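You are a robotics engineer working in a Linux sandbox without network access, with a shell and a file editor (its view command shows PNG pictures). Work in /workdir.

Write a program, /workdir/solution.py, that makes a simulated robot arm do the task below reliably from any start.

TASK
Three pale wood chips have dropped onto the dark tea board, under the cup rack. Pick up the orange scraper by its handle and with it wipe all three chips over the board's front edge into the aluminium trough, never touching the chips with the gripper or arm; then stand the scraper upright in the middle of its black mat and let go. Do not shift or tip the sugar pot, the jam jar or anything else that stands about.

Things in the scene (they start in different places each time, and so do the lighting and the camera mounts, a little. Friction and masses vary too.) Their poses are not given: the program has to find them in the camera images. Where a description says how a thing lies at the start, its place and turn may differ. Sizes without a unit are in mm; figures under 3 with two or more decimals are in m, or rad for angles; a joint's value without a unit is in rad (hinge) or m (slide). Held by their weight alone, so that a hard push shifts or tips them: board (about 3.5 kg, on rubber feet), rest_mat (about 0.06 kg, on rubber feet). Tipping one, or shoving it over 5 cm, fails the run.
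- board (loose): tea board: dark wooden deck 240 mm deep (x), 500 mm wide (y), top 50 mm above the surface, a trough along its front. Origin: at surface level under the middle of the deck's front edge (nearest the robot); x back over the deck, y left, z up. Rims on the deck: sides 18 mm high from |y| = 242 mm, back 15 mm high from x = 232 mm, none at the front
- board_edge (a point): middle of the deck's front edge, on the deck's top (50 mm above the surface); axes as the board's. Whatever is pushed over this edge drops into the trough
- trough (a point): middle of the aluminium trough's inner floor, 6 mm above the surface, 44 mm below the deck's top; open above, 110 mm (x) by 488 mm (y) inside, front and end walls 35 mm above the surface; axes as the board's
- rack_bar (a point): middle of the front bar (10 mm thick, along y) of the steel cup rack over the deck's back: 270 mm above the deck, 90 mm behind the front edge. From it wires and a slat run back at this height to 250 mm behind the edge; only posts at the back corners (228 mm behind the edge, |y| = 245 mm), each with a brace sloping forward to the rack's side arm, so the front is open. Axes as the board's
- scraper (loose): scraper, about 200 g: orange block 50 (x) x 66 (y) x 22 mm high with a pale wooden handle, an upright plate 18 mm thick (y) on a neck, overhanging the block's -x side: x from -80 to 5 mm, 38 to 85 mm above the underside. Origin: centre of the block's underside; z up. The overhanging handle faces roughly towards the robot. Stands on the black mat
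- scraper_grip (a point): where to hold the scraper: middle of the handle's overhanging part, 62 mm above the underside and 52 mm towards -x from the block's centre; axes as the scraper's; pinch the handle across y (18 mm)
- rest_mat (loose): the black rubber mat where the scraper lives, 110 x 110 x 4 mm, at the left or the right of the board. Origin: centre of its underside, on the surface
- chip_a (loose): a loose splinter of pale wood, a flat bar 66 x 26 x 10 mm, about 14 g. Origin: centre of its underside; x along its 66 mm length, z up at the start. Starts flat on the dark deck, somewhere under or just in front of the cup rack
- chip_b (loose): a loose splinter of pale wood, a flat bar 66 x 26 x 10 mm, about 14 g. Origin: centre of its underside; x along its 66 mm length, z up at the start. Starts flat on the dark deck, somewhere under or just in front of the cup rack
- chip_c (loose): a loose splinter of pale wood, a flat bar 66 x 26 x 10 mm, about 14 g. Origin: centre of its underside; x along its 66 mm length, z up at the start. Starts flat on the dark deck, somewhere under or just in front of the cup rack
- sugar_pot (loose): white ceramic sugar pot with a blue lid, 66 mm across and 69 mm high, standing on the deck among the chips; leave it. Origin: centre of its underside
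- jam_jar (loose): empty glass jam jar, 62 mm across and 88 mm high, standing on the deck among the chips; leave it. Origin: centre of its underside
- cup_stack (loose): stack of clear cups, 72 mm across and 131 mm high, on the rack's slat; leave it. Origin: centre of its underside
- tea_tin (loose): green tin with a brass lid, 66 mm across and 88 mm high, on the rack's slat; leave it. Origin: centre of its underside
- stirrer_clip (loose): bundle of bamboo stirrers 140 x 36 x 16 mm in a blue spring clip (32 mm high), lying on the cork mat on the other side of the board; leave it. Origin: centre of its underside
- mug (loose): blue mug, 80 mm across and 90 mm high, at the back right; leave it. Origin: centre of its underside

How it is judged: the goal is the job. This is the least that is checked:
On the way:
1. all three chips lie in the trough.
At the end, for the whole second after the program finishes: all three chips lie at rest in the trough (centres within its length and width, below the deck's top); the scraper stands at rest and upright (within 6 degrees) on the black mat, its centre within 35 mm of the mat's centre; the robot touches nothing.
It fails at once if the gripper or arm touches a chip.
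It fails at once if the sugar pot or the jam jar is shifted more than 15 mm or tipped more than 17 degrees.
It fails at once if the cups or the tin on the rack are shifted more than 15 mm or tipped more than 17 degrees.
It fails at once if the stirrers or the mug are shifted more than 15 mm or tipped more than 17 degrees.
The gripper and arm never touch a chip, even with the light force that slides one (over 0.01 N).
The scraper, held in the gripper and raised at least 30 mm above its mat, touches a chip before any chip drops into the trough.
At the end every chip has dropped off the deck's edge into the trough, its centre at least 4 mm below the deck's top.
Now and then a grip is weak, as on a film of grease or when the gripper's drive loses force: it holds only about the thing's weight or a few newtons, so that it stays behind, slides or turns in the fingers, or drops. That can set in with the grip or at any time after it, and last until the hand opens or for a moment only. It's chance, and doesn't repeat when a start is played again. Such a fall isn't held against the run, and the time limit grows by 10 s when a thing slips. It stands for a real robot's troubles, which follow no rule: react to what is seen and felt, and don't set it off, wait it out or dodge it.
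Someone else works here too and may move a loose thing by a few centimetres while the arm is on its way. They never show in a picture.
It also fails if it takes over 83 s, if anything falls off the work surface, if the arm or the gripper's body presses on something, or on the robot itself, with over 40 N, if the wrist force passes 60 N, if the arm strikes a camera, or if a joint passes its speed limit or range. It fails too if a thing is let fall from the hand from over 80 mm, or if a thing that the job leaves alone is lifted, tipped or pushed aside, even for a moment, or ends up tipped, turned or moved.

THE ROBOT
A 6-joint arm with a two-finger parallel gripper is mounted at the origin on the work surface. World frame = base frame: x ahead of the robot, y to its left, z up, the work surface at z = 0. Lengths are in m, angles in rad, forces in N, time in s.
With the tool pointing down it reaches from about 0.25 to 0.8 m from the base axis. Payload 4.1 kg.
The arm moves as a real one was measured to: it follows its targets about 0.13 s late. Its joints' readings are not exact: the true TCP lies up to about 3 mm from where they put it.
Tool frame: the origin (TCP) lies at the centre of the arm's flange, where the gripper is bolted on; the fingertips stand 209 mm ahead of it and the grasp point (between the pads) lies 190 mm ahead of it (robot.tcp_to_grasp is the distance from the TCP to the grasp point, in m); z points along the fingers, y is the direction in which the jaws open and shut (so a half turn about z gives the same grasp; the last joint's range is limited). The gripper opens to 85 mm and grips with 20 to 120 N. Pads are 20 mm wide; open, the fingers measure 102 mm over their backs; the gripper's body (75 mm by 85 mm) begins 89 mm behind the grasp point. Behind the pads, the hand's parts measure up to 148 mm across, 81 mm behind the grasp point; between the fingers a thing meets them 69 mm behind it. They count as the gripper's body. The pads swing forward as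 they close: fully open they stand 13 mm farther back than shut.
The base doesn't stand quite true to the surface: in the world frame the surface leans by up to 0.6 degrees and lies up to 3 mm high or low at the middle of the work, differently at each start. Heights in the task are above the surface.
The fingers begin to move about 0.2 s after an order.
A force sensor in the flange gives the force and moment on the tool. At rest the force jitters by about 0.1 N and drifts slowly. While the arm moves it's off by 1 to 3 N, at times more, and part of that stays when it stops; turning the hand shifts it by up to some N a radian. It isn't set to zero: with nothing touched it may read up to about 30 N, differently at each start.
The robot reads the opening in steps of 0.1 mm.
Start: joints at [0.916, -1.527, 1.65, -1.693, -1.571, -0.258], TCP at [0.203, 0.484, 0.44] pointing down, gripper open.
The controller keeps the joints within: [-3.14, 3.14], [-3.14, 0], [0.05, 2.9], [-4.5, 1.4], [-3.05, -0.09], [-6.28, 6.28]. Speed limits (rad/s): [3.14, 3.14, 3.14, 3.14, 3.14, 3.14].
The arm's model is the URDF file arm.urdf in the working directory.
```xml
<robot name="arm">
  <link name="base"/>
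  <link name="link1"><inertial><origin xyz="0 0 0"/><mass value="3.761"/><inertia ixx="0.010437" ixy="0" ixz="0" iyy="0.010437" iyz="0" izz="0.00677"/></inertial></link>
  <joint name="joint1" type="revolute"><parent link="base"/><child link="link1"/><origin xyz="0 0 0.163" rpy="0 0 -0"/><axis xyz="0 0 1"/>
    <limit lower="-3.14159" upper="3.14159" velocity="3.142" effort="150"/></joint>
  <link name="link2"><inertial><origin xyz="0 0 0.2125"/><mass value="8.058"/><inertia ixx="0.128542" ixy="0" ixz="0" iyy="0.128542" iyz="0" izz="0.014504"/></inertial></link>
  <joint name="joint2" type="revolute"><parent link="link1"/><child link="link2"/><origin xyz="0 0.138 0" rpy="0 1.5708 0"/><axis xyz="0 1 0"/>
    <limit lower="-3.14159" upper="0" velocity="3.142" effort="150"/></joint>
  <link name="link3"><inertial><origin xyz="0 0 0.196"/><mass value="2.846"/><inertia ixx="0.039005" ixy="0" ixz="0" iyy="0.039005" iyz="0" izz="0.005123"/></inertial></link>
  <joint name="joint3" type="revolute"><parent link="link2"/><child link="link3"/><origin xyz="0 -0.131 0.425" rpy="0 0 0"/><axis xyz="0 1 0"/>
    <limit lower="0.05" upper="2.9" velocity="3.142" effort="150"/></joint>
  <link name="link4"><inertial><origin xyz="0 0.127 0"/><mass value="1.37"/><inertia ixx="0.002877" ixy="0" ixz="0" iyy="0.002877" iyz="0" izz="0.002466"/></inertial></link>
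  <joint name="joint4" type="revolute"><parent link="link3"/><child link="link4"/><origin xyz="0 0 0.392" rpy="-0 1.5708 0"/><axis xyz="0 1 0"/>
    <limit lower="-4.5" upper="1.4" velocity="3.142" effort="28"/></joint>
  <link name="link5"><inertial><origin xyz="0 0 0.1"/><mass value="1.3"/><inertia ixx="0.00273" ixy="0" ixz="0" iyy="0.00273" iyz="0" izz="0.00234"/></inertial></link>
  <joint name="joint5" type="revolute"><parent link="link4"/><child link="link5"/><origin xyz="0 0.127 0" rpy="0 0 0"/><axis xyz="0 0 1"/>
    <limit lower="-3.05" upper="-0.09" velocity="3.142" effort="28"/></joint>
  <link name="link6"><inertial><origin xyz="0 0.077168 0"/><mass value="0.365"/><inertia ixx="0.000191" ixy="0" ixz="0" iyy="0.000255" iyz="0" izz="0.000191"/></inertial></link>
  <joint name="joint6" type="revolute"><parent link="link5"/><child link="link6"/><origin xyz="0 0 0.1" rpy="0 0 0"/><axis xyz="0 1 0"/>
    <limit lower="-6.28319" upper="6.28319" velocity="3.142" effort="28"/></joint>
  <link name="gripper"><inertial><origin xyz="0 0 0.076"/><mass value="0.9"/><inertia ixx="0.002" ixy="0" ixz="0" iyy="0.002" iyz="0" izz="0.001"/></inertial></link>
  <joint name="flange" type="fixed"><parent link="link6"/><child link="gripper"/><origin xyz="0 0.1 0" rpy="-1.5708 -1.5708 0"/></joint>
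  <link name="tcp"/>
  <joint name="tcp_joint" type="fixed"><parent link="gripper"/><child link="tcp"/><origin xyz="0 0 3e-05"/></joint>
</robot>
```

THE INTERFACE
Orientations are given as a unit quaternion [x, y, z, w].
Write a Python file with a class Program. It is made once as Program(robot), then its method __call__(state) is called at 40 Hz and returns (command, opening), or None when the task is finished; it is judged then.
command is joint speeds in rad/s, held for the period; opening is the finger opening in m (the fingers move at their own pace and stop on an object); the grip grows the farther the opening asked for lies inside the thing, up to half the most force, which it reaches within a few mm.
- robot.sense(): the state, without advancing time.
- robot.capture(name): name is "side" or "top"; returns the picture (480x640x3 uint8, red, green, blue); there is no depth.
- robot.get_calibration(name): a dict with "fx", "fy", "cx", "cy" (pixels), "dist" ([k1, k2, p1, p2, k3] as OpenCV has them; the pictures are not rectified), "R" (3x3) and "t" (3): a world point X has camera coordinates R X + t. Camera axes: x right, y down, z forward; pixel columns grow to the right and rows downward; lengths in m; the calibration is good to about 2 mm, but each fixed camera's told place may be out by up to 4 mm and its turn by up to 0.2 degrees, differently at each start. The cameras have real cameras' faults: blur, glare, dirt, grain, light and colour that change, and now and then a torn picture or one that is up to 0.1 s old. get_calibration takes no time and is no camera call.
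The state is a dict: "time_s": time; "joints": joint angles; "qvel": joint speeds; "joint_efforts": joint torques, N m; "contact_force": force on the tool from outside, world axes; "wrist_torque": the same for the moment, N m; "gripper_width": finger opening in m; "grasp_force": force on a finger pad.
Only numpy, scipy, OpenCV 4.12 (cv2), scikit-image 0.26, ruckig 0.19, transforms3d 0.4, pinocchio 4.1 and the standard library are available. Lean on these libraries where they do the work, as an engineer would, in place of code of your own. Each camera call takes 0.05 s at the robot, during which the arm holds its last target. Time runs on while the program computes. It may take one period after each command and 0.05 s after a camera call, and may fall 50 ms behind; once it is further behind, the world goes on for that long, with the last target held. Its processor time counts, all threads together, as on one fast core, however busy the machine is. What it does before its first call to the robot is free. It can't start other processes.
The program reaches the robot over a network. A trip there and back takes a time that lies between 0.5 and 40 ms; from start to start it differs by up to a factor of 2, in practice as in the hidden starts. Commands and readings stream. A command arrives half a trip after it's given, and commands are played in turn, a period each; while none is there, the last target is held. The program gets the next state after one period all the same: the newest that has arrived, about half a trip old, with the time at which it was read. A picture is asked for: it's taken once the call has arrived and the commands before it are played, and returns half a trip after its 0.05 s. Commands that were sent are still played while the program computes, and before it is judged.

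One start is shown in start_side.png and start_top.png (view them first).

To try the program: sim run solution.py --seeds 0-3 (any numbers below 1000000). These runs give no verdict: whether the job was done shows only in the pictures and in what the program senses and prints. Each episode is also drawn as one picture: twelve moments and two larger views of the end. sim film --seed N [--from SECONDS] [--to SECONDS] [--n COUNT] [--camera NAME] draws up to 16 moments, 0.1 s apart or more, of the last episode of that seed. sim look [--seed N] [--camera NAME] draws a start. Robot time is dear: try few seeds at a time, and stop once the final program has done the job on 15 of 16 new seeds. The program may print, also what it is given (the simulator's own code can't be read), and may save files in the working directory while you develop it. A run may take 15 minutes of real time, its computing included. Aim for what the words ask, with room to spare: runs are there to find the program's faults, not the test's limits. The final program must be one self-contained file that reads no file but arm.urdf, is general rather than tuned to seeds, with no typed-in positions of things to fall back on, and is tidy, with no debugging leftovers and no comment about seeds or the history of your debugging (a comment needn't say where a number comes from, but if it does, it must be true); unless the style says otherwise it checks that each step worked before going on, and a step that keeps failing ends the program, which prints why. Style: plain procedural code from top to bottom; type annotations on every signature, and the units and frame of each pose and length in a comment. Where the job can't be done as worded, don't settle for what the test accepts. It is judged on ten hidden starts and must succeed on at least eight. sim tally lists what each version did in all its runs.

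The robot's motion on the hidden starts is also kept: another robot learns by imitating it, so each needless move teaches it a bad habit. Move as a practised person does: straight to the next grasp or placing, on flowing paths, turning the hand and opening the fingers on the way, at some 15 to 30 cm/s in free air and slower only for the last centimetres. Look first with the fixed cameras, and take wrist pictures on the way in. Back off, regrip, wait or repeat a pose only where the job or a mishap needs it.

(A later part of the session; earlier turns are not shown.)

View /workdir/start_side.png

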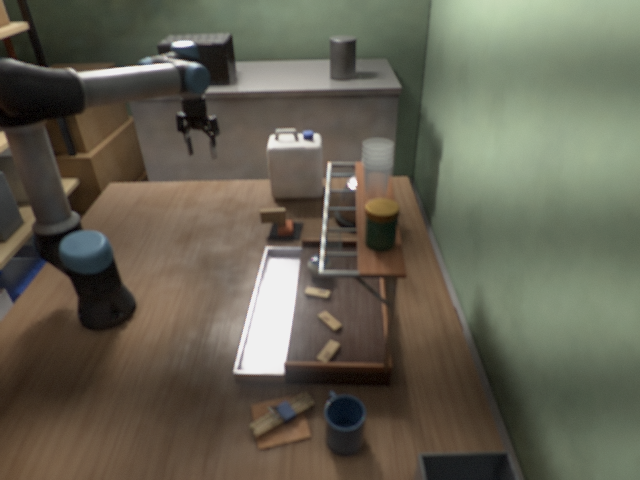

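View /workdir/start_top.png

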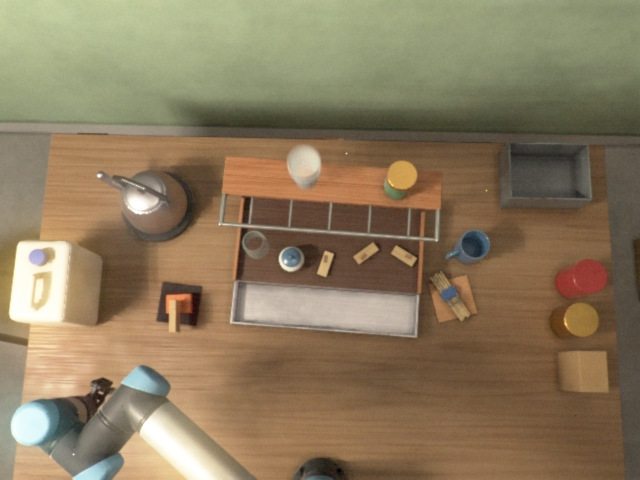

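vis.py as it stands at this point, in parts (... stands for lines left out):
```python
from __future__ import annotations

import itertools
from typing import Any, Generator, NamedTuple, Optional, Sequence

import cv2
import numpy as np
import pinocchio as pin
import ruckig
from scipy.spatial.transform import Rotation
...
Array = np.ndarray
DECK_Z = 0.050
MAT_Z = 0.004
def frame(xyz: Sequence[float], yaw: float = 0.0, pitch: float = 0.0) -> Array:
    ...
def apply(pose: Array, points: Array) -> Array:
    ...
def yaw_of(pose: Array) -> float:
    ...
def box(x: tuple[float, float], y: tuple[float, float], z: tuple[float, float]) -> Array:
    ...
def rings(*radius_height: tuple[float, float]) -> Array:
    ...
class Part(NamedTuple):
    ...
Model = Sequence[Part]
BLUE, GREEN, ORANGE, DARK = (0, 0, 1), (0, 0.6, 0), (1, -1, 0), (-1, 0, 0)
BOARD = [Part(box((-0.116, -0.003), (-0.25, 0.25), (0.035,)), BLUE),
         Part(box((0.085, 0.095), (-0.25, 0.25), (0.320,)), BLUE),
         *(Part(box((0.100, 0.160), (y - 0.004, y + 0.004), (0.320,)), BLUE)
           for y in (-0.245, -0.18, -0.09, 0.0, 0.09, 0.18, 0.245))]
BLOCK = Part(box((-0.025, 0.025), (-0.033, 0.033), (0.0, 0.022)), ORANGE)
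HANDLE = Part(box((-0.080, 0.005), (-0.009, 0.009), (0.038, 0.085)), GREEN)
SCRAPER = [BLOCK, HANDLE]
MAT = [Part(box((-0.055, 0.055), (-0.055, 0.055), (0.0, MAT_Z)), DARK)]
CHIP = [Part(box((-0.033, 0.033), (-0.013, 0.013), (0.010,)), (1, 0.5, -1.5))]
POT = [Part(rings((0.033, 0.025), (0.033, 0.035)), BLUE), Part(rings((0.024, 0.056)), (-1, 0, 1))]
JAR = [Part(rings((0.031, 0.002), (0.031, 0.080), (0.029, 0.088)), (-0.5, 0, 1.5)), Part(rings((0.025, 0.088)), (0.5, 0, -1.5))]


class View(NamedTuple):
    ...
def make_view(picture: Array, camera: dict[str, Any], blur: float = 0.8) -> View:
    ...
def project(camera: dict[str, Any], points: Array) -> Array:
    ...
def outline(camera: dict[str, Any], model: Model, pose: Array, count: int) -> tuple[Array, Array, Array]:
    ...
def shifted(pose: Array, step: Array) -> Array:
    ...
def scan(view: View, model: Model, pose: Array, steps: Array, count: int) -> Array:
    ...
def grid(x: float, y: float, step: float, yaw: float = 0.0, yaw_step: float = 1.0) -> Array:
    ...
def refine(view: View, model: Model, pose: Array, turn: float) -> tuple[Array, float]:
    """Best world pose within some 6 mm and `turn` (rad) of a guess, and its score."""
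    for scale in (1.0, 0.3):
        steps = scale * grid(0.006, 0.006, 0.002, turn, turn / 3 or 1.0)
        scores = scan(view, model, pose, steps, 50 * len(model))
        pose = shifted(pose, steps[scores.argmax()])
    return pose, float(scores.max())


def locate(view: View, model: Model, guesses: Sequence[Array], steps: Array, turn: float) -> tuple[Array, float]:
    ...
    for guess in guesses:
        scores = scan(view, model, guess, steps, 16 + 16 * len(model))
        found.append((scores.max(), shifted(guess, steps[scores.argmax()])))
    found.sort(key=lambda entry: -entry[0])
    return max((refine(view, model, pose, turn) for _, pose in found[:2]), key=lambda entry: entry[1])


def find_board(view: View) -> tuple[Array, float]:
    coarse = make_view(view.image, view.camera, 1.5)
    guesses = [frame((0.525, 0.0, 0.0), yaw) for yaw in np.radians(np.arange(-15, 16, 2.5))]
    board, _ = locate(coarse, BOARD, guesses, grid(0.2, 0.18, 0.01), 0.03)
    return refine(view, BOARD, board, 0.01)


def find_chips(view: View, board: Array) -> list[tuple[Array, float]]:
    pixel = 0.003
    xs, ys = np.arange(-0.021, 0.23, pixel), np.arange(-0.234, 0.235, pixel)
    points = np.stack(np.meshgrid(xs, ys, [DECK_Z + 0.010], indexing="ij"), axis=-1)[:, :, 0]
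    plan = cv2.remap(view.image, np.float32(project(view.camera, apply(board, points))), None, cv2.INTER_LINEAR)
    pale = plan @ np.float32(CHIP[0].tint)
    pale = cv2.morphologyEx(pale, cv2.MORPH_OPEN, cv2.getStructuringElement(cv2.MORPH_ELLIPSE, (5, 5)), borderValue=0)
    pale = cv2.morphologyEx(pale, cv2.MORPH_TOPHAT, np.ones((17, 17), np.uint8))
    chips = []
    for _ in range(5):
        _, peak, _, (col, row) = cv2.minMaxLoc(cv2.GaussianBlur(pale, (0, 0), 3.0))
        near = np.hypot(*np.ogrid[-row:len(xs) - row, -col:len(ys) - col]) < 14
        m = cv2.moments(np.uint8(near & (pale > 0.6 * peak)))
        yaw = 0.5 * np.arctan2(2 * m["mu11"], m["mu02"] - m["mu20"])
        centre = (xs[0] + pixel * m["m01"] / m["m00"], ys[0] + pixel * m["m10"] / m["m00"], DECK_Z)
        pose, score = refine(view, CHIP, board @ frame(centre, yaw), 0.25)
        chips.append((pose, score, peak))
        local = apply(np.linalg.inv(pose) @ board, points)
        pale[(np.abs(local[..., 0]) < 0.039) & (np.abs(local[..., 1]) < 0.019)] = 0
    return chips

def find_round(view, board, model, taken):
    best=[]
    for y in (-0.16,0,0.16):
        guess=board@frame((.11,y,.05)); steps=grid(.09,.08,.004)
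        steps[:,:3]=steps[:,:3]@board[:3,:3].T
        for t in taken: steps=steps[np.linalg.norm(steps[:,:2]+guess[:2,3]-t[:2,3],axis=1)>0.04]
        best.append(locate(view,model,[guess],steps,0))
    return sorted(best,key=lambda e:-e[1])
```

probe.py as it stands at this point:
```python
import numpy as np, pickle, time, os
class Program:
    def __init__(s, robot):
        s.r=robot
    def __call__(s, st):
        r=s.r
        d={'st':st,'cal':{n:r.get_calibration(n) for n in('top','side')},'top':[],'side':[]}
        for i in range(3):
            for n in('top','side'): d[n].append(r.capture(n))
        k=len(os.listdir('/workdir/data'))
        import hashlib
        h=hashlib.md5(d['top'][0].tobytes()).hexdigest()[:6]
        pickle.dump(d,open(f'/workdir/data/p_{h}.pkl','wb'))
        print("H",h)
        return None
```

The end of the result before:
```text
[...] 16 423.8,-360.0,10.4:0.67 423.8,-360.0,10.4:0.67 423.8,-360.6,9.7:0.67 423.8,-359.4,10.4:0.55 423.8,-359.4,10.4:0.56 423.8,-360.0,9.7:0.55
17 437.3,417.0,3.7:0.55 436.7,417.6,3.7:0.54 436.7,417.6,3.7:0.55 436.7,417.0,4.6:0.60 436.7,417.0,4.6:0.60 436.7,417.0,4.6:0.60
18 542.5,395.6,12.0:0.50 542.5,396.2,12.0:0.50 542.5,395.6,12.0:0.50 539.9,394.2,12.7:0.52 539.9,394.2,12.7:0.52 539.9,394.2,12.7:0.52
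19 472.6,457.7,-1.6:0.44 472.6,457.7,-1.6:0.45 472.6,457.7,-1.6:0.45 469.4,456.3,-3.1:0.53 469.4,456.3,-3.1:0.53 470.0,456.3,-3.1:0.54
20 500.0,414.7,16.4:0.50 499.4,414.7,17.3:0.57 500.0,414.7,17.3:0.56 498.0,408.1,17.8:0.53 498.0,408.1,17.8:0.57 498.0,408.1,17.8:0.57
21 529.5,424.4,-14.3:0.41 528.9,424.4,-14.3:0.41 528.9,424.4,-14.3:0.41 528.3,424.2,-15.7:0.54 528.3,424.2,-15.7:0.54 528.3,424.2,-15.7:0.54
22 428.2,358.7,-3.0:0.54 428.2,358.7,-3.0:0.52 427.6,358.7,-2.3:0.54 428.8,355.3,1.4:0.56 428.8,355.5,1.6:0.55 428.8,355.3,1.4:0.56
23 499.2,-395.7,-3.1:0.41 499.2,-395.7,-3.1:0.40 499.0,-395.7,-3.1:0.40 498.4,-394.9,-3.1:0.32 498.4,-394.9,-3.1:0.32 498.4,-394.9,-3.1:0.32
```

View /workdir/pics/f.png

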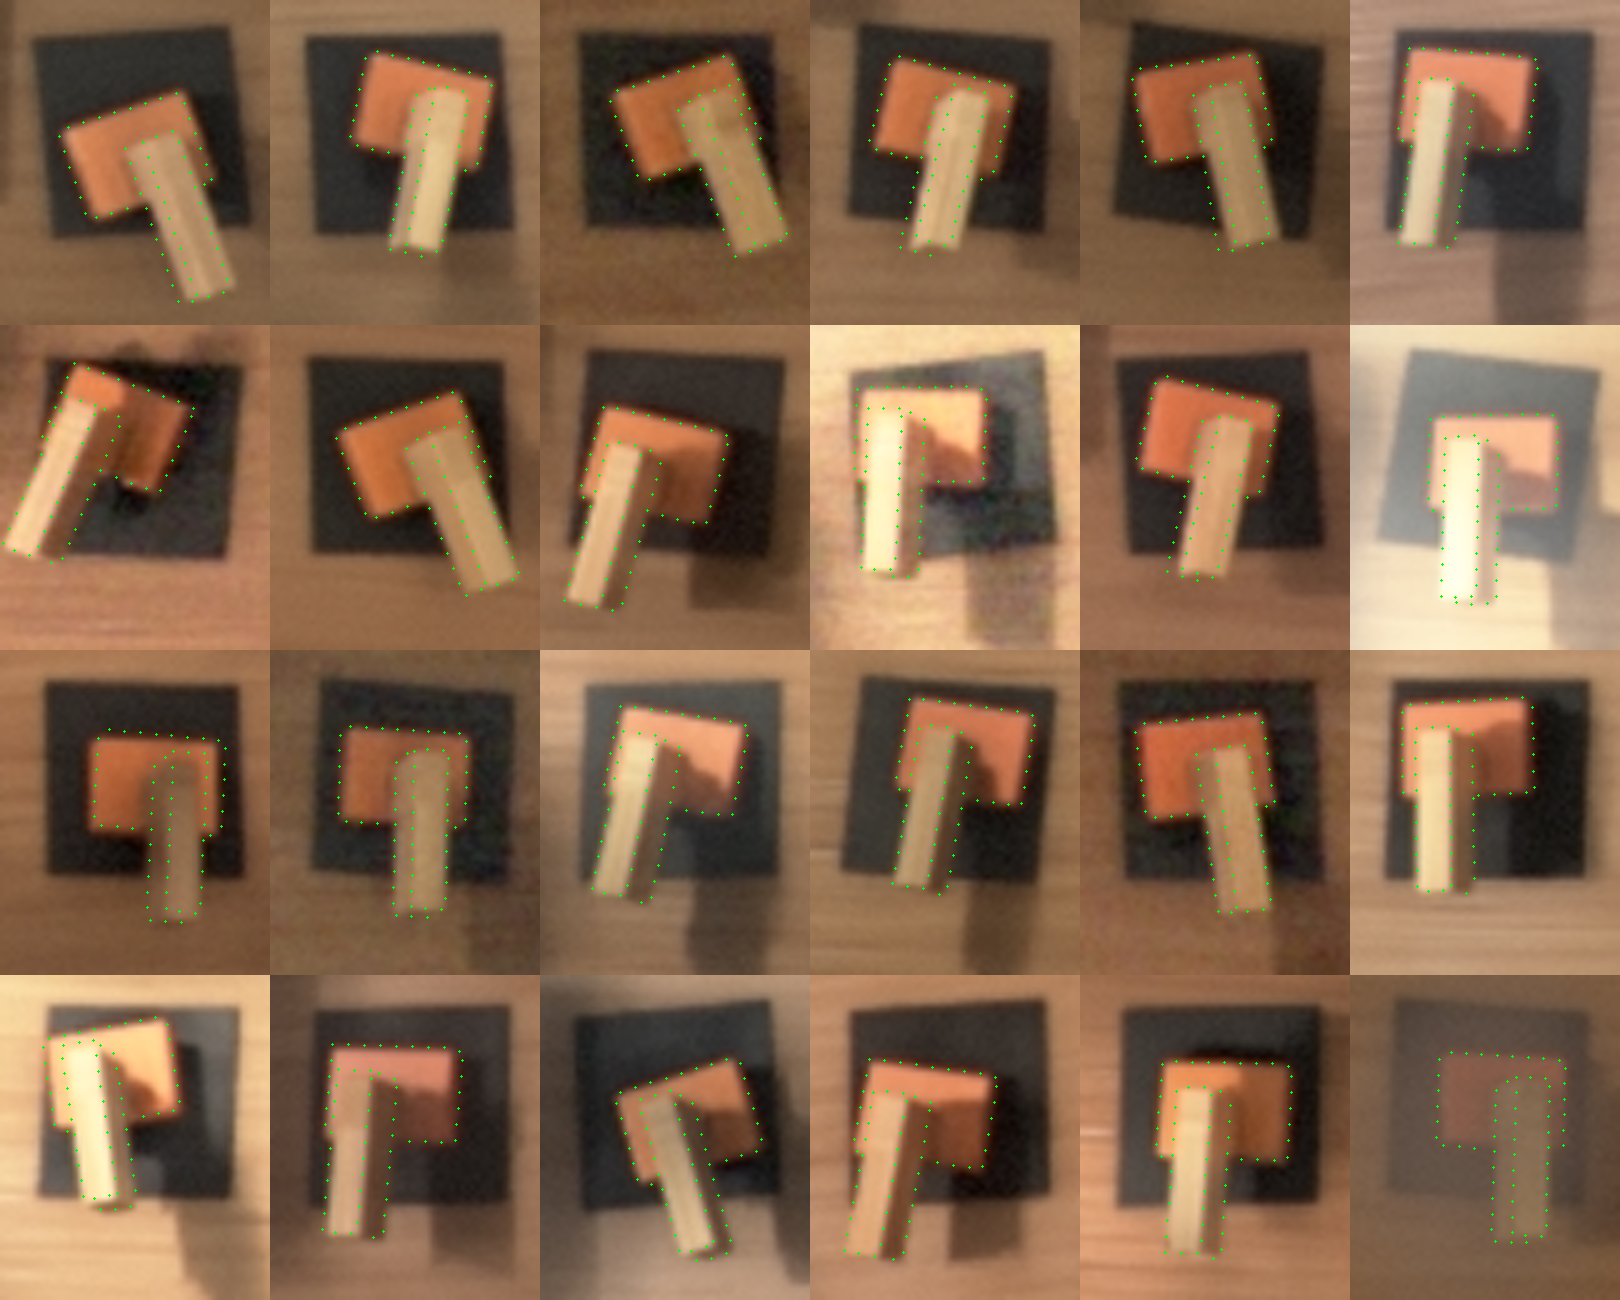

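```bash
cd /workdir; python3 - <<'E'
s=open('vis.py').read()
s=s[:s.index('def find_board')]
s=s.replace("SCRAPER = [BLOCK, HANDLE]","SCRAPER = [BLOCK, HANDLE, Part(box((-0.080, 0.005), (-0.009, 0.009), (0.085,)), (0, 0.35, 0.15))]")
s=s.replace("for scale in (1.0, 0.3):","for scale in (1.0, 0.6, 0.25):")
s=s.replace("from typing import","from dataclasses import dataclass, field\nfrom typing import")
s+='''
def find_board(view: View) -> tuple[Array, float]:
    coarse = make_view(view.image, view.camera, 1.5)
    guesses = [frame((0.525, 0.0, 0.0), yaw) for yaw in np.radians(np.arange(-15, 16, 2.5))]
    board, _ = locate(coarse, BOARD, guesses, grid(0.2, 0.18, 0.01), 0.03)
    return refine(view, BOARD, board, 0.01)


def find_chips(view: View, board: Array) -> list[Array]:
    pixel = 0.003
    xs, ys = np.arange(-0.021, 0.23, pixel), np.arange(-0.234, 0.235, pixel)
    points = np.stack(np.meshgrid(xs, ys, [DECK_Z + 0.010], indexing="ij"), axis=-1)[:, :, 0]
    plan = cv2.remap(view.image, np.float32(project(view.camera, apply(board, points))), None, cv2.INTER_LINEAR)
    layers = np.dstack([plan @ np.float32(CHIP[0].tint), plan[..., 1]])
    layers = cv2.morphologyEx(layers, cv2.MORPH_OPEN, cv2.getStructuringElement(cv2.MORPH_ELLIPSE, (5, 5)), borderValue=0)
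    pale = cv2.morphologyEx(layers, cv2.MORPH_TOPHAT, np.ones((17, 17), np.uint8)).min(axis=2)
    chips = []
    for _ in range(6):
        _, peak, _, (col, row) = cv2.minMaxLoc(cv2.GaussianBlur(pale, (0, 0), 3.0))
        if peak < 10:
            break
        near = np.hypot(*np.ogrid[-row:len(xs) - row, -col:len(ys) - col]) < 14
        m = cv2.moments(np.uint8(near & (pale > 0.6 * peak)))
        yaw = 0.5 * np.arctan2(2 * m["mu11"], m["mu02"] - m["mu20"])
        centre = (xs[0] + pixel * m["m01"] / m["m00"], ys[0] + pixel * m["m10"] / m["m00"], DECK_Z)
        pose, score = refine(view, CHIP, board @ frame(centre, yaw), 0.25)
        if score > 0.42:
            chips.append(pose)
        local = apply(np.linalg.inv(pose) @ board, points)
        pale[(np.abs(local[..., 0]) < 0.039) & (np.abs(local[..., 1]) < 0.019)] = 0
    return chips


def find_round(view: View, board: Array, model: Model, taken: Sequence[Array]) -> tuple[Array, float]:
    found = []
    for y in (-0.16, 0.0, 0.16):
        guess, steps = board @ frame((0.11, y, DECK_Z)), grid(0.09, 0.08, 0.004)
        for other in taken:
            steps = steps[np.linalg.norm(guess[:2, 3] + steps[:, :2] - other[:2, 3], axis=1) > 0.04]
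        found.append(locate(view, model, [guess], steps, 0.0))
    return max(found, key=lambda entry: entry[1])


DT = 0.025
TILT = np.radians(42)
GRIP = np.array([-0.052, 0.0, 0.065])
Steps = Generator[Any, Any, Any]

@dataclass
class Arm:
    robot: Any
    model: Any
    data: Any
    state: dict
    joints: Array
    hand: Array = None
    flange: Array = None
    opening: float = 0.085

class Leg(NamedTuple):
    goal: Array
    speed: float
    blend: float = 0.0

def hand_at(arm, joints):
    pin.framesForwardKinematics(arm.model, arm.data, joints)
    pose = arm.data.oMf[arm.model.getFrameId("tcp")].homogeneous @ np.linalg.inv(arm.flange)
    yaw = yaw_of(pose)
    axis = frame((0,0,0), -yaw)[:3,:3] @ pose[:3, 2]
    return np.array([*pose[:3, 3], yaw, np.arctan2(axis[0], -axis[2])])

def solve_joints(arm, hand):
    goal = pin.SE3(frame(hand[:3], hand[3], np.pi - hand[4]) @ arm.flange)
    tcp, joints = arm.model.getFrameId("tcp"), arm.joints.copy()
    for _ in range(3):
        pin.framesForwardKinematics(arm.model, arm.data, joints)
        error = pin.log6(arm.data.oMf[tcp].actInv(goal)).vector
        joints += np.linalg.solve(pin.computeFrameJacobian(arm.model, arm.data, joints, tcp), error)
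    return joints

def tick(arm, hand):
    speeds = (solve_joints(arm, hand) - arm.joints) / DT
    speeds /= max(1.0, np.abs(speeds).max() / 2.5)
    arm.joints, arm.hand = arm.joints + speeds * DT, hand
    arm.state = yield speeds, arm.opening

def wait(arm, t):
    for _ in range(round(t/DT)):
        yield from tick(arm, arm.hand)

def path(start, legs):
    pieces, begin, here = [], 0, start
    for leg in legs:
        length = max(float(np.linalg.norm((leg.goal - here) * (1, 1, 1, 0.25, 0.25))), 1e-6)
        request, profile = ruckig.InputParameter(1), ruckig.Trajectory(1)
        request.target_position = [length]
        request.max_velocity, request.max_acceleration, request.max_jerk = [leg.speed], [0.9], [8.0]
        ruckig.Ruckig(1).calculate(request, profile)
        gone = np.array([profile.at_time(min(t, profile.duration))[0][0] for t in np.arange(DT, profile.duration + DT, DT)])
        pieces.append((begin, np.outer(gone / length, leg.goal - here)))
        begin, here = begin + int(np.sum(length - gone > leg.blend)), leg.goal
    poses = np.tile(start, (max(first + len(piece) for first, piece in pieces), 1))
    for first, piece in pieces:
        poses[first:first + len(piece)] += piece
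        poses[first + len(piece):] += piece[-1]
    return poses

def move(arm, legs):
    for hand in path(arm.hand, legs):
        yield from tick(arm, hand)

def touch_down(arm, legs, level):
    forces = []
    for hand in path(arm.hand, legs):
        yield from tick(arm, hand)
        forces.append(arm.state["contact_force"][2])
        if hand[2] < level and forces[-1] - np.median(forces[-16:-3]) > 3.0:
            return hand_at(arm, arm.state["joints"])[2]
    return None

def look(arm):
    return make_view(arm.robot.capture("top"), arm.robot.get_calibration("top"))

def grip_for(scraper, bias=np.zeros(3)):
    return np.array([*(apply(scraper, GRIP) - bias), yaw_of(scraper), TILT])

def up(d): return np.array([0,0,d,0,0])
def backed(hand, d):
    return hand - d*np.array([*frame((0,0,0), hand[3], np.pi-hand[4])[:3,2],0,0])

def run(robot):
    model = pin.buildModelFromUrdf("arm.urdf")
    state = robot.sense()
    arm = Arm(robot, model, model.createData(), state, np.array(state["joints"]), flange=frame((0,0,-robot.tcp_to_grasp)))
    if abs(hand_at(arm, arm.joints)[3]) > np.pi/2:
        arm.flange = frame((0,0,-robot.tcp_to_grasp), np.pi)
    arm.hand = hand_at(arm, arm.joints)
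    print(arm.hand)
    v = look(arm)
    board,_ = find_board(v)
    chips = find_chips(v, board)
    mat,sm=locate(v,MAT,[board@frame((-.05,y,0),a) for y in(-.4,.4) for a in np.radians(np.arange(0,90,10))],grid(.15,.12,.006),.1)
    sc,ss=locate(v,SCRAPER,[frame(mat[:3,3]+(0,0,.004),a) for a in np.radians(np.arange(-60,61,12))],grid(.04,.04,.004),.12)
    g = grip_for(sc); hov = backed(g, .07)
    legs=[Leg(hov,.3)]
    if hov[1]<0:
        via=(arm.hand+hov)/2; via[0]=.39; legs.insert(0,Leg(via,.3,.06))
    arm.opening=.07
    yield from move(arm, legs)
    v=look(arm)
    sc2,ss=locate(v,SCRAPER,[shifted(sc,np.array([0,0,0,a])) for a in (-.3,0,.3)],grid(.05,.05,.004),.15)
    print('re', (sc2-sc)[:3,3].round(4), yaw_of(sc2)-yaw_of(sc), ss)
    g=grip_for(sc2)
    yield from move(arm,[Leg(g,.12)])
    arm.opening=0.0
    yield from wait(arm,.9)
    inv=np.linalg.inv(board)
    ys=sorted([(inv@c)[1,3] for c in chips], reverse=bool(g[1]>0))
    def at(x,y,z): return grip_for(board@frame((x,y,DECK_Z+z)),bias)
    bias=np.zeros(3)
    lead=[Leg(g+up(.075),.2,.03)]
    for y in ys:
        y=np.clip(y,-.195,.195)
        yield from move(arm,lead+[Leg(at(-.03,y,.026),.25)])
        v=look(arm)
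        h=hand_at(arm,arm.state['joints']); exp=frame(arm.hand[:3],arm.hand[3])@frame(-GRIP)
        p,s=locate(v,[BLOCK],[exp],grid(.02,.02,.003),0)
        cs=[inv@c for c in find_chips(v,board)]
        print('hold',(p-exp)[:3,3].round(4),round(s,2),[c[:2,3].round(3).tolist() for c in cs],(h-arm.hand).round(4))
        bias=(p-exp)[:3,3]
        c=min(cs,key=lambda c:abs(c[1,3]-y))
        x=apply(c,CHIP[0].corners)[:,0].max()+.037
        z=yield from touch_down(arm,[Leg(at(x,y,.026),.22,.008),Leg(at(x,y,.009),.1,.002),Leg(at(x,y,-.012),.018)],at(x,y,.009)[2])
        dz=z-at(x,y,0)[2]; print('touch',dz)
        lead=[Leg(at(x,y,dz+.002),.1,.001),Leg(at(.017,y,dz+.002),.12,.006),Leg(at(-.03,y,.026),.2,.02)]
    yield from move(arm,lead)
    look(arm)
    g=grip_for(frame(mat[:3,3]+(0,0,.004),yaw_of(board)),bias)
    yield from move(arm,[Leg(g+up(.075),.25,.02),Leg(g+up(.03),.15)])
    look(arm)
    z=yield from touch_down(arm,[Leg(g+up(.006),.1,.002),Leg(g+up(-.012),.018)],g[2]+.006)
    print('place',z-g[2]); g[2]=z
    arm.opening=.07
    yield from move(arm,[Leg(g,.1)])
    yield from wait(arm,.5)
    yield from move(arm,[Leg(backed(g,.08),.2)])
    look(arm)

class Program:
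    def __init__(self, robot):
        self.steps = run(robot); self.started=False
    def __call__(self, state):
        try:
            if not self.started:
                self.started=True; return next(self.steps)
            return self.steps.send(state)
        except StopIteration: return None
'''
open('draft.py','w').write(s)
E
cat > mkdev.py <<'E'
import sys
src=open(sys.argv[1]).read()
extra=open(sys.argv[2]).read() if len(sys.argv)>2 else ''
open('dev.py','w').write(src+'''
import pickle as _pk, hashlib as _h
_P=Program
class _R:
    def __init__(s,r): s.r=r; s.pics=[]; s.tcp_to_grasp=r.tcp_to_grasp; s.t=0
    def sense(s): return s.r.sense()
    def get_calibration(s,n): return s.r.get_calibration(n)
    def capture(s,n):
        im=s.r.capture(n); s.pics.append((s.t,n,im)); return im
def _hook(self,st,out): return out
'''+extra+'''
class Program:
    def __init__(s,r): s.r=_R(r); s.p=_P(s.r); s.log=[]
    def __call__(s,st):
        s.r.t=st['time_s']
        out=None
        try:
            out=s.p(st)
            if out is not None: out=_hook(s,st,out)
        finally:
            s.log.append((st,out))
            if out is None:
                h=_h.md5(s.r.pics[0][2].tobytes()).hexdigest()[:6]
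                _pk.dump({'log':s.log,'pics':s.r.pics,'cal':{n:s.r.get_calibration(n) for n in('top','side')}},open(f'/workdir/data/r_{h}.pkl','wb')); print('HASH',h)
        return out
''')
E
cat > go.sh <<'E'
#!/bin/bash
# usage: go.sh src seeds [hook]
python3 mkdev.py $1 $3; sim run dev.py --seeds $2 > log.txt; cat log.txt
python3 - <<'P'
import re,os
for b in re.split(r'(?m)^seed ',open('log.txt').read())[1:]:
    m=re.search(r'HASH (\w+)',b)
    if m: os.rename(f'data/r_{m[1]}.pkl',f'data/run{b.split(":")[0]}.pkl')
P
E
chmod +x go.sh; time ./go.sh draft.py 0-2
```

```text
seed 0: ran (25.82 s, 0.27 s of it while the program computed)
  peaks (forces smoothed over 0.04 s; joint_speed as a share of its limit): {'wrist_N': 22.64, 'joint_speed': 0.39}
  printed:
    [ 2.02890774e-01  4.84196860e-01  2.49948484e-01  1.17401167e+00
     -1.08911491e-04]
    re [ 0.     -0.0005  0.    ] -0.022499999999999964 0.5407373309135437
    hold [-0.0013 -0.0017  0.    ] 0.63 [[-0.012, -0.094], [0.095, 0.205], [0.072, -0.089], [0.084, 0.004]] [-0.0015 -0.0058 -0.0004  0.0089 -0.0017]
    touch 0.0012062392846955289
    hold [-0.0007 -0.0023  0.    ] 0.64 [[0.095, 0.205], [-0.012, 0.003], [0.084, 0.004]] [-0.0006 -0.0058 -0.0004  0.001  -0.0013]
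    touch 0.002189392260022252
    hold [-0.0005 -0.0022  0.    ] 0.62 [[-0.012, 0.204], [0.095, 0.205]] [-0.0005 -0.0052 -0.0004  0.0009 -0.0012]
    touch 0.012751328983755736
    place 0.0009037759339826368
    HASH 9c3950
seed 1: stopped at 10.06 s: the program stopped with an error, or used up its computing time (10.06 s, 0.24 s of it while the program computed)
  peaks (forces smoothed over 0.04 s; joint_speed as a share of its limit): {'wrist_N': 4.08, 'joint_speed': 0.34}
  printed:
    Traceback (most recent call last):
      File "/workdir/dev.py", line 379, in __call__
        out=s.p(st)
      File "/workdir/dev.py", line 360, in __call__
        return self.steps.send(state)
               ~~~~~~~~~~~~~~~^^^^^^^
      File "/workdir/dev.py", line 338, in run
        dz=z-at(x,y,0)[2]; print('touch',dz)
           ~^~~~~~~~~~~~~
    TypeError: unsupported operand type(s) for -: 'NoneType' and 'float'
    [ 2.02890774e-01  4.84196860e-01  2.49948484e-01  1.17399967e+00
     -1.08911790e-04]
    re [0. 0. 0.] 0.0 0.6406453251838684
    hold [ 0.0245 -0.0202  0.    ] 0.02 [[0.064, -0.195], [0.095, 0.001], [0.084, -0.097]] [-0.0018 -0.0064  0.0001 -0.0093  0.0001]
    HASH 57a2c8
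seed 2: ran (26.04 s, 0.23 s of it while the program computed)
  peaks (forces smoothed over 0.04 s; joint_speed as a share of its limit): {'wrist_N': 23.18, 'joint_speed': 0.34}
  printed:
    [ 2.02890774e-01  4.84196860e-01  2.49948484e-01  1.17399967e+00
     -1.08911790e-04]
    re [0.     0.0005 0.    ] 0.012500000000000011 0.5217689871788025
    hold [ 0.     -0.0025  0.    ] 0.61 [[0.082, 0.202], [0.06, -0.004], [0.096, -0.098], [-0.012, -0.105]] [-0.0017 -0.0071 -0.0004  0.0087 -0.0014]
    touch 0.002138250805285666
    hold [ 0.0005 -0.0025  0.    ] 0.6 [[0.082, 0.202], [0.06, -0.004], [-0.01, -0.007]] [-0.0005 -0.0072 -0.0003  0.0007 -0.001 ]
    touch 0.0033211629170508267
    hold [ 0.     -0.0037  0.    ] 0.62 [[0.082, 0.202], [-0.013, 0.195]] [-0.0006 -0.0072 -0.0004  0.0009 -0.0014]
    touch 0.013660180700286476
    place 0.0002470603677260097
    HASH 63dba8
seed 0 drawn, picture: /workdir/pics/film_27_0.png
seed 1 drawn, picture: /workdir/pics/film_27_1.png
seed 2 drawn, picture: /workdir/pics/film_27_2.png
3 run

real	0m57.842s
user	0m0.092s
sys	0m0.064s
```

View /workdir/pics/film_27_0.png

View /workdir/pics/film_27_1.png

```bash
cd /workdir; cat > plot.py <<'E'
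import sys,pickle,numpy as np,cv2,pinocchio as pin
m=pin.buildModelFromUrdf('arm.urdf');dd=m.createData()
def fk(q): pin.framesForwardKinematics(m,dd,q); return dd.oMf[m.getFrameId('tcp')].homogeneous.copy()
def load(s):
    d=pickle.load(open(f'data/run{s}.pkl','rb')); L=[a for a,b in d['log']]
    d['t']=np.array([a['time_s'] for a in L])
    for k in('contact_force','wrist_torque','gripper_width','grasp_force','joints'): d[k]=np.array([a[k] for a in L])
    d['T']=np.array([fk(q) for q in d['joints']]); d['p']=d['T'][:,:3,3]+.19*d['T'][:,:3,2]
    return d
if __name__=='__main__':
  outs=[]
  for s in sys.argv[1:]:
    d=load(s); t=d['t']; W=1600;H=150
    F=d['contact_force']-d['contact_force'][0]; M=d['wrist_torque']-d['wrist_torque'][0]
    Mt=np.einsum('nji,nj->ni',d['T'][:,:3,:3],M)
    sp=np.linalg.norm(np.gradient(d['p'],axis=0),axis=1)/np.maximum(np.gradient(t),.01)
    for name,Y in(('F',np.clip(F,-8,25)),('Mtool',np.clip(Mt,-1,1)),('w,g',np.c_[d['gripper_width']*1000,d['grasp_force']]),('z,v',np.c_[d['p'][:,2],sp])):
        o=np.full((H,W,3),255,np.uint8); lo,hi=Y.min(),Y.max()
        for k in range(int(t[-1])+1): x=int(k/t[-1]*(W-1)); cv2.line(o,(x,0),(x,H),(225,225,225)); cv2.putText(o,str(k),(x,H-3),0,.35,(0,0,0))
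        for tt,_,_ in d['pics']: x=int(tt/t[-1]*(W-1)); cv2.line(o,(x,0),(x,20),(255,0,255))
        for k in range(Y.shape[1]): cv2.polylines(o,[np.int32(np.c_[t/t[-1]*(W-1),(hi-Y[:,k])/(hi-lo)*(H-1)])],False,[(0,0,255),(0,150,0),(255,0,0)][k])
        cv2.putText(o,f'{s} {name} {lo:.2f}..{hi:.2f}',(5,14),0,.5,(0,0,0)); o[-1]=0; outs.append(o)
  cv2.imwrite('pics/plot.png',np.vstack(outs))
E
cat > shots.py <<'E'
import sys,pickle,numpy as np,cv2
ims=[]
for s in sys.argv[1:]:
    d=pickle.load(open(f'data/run{s}.pkl','rb'))
    for t,n,im in d['pics']:
        o=cv2.resize(im[160:420,130:520,::-1] if n=='top' else im[200:460,130:520,::-1],None,fx=1.1,fy=1.1); cv2.putText(o,f'{s} {t:.1f}',(5,20),0,.6,(0,255,0),2); ims.append(o)
while len(ims)%4: ims.append(ims[0]*0)
cv2.imwrite('pics/shots.png',np.vstack([np.hstack(ims[i:i+4]) for i in range(0,len(ims),4)]))
E
python3 plot.py 0 1; python3 shots.py 0 1 2
```

View /workdir/pics/plot.png

View /workdir/pics/shots.png

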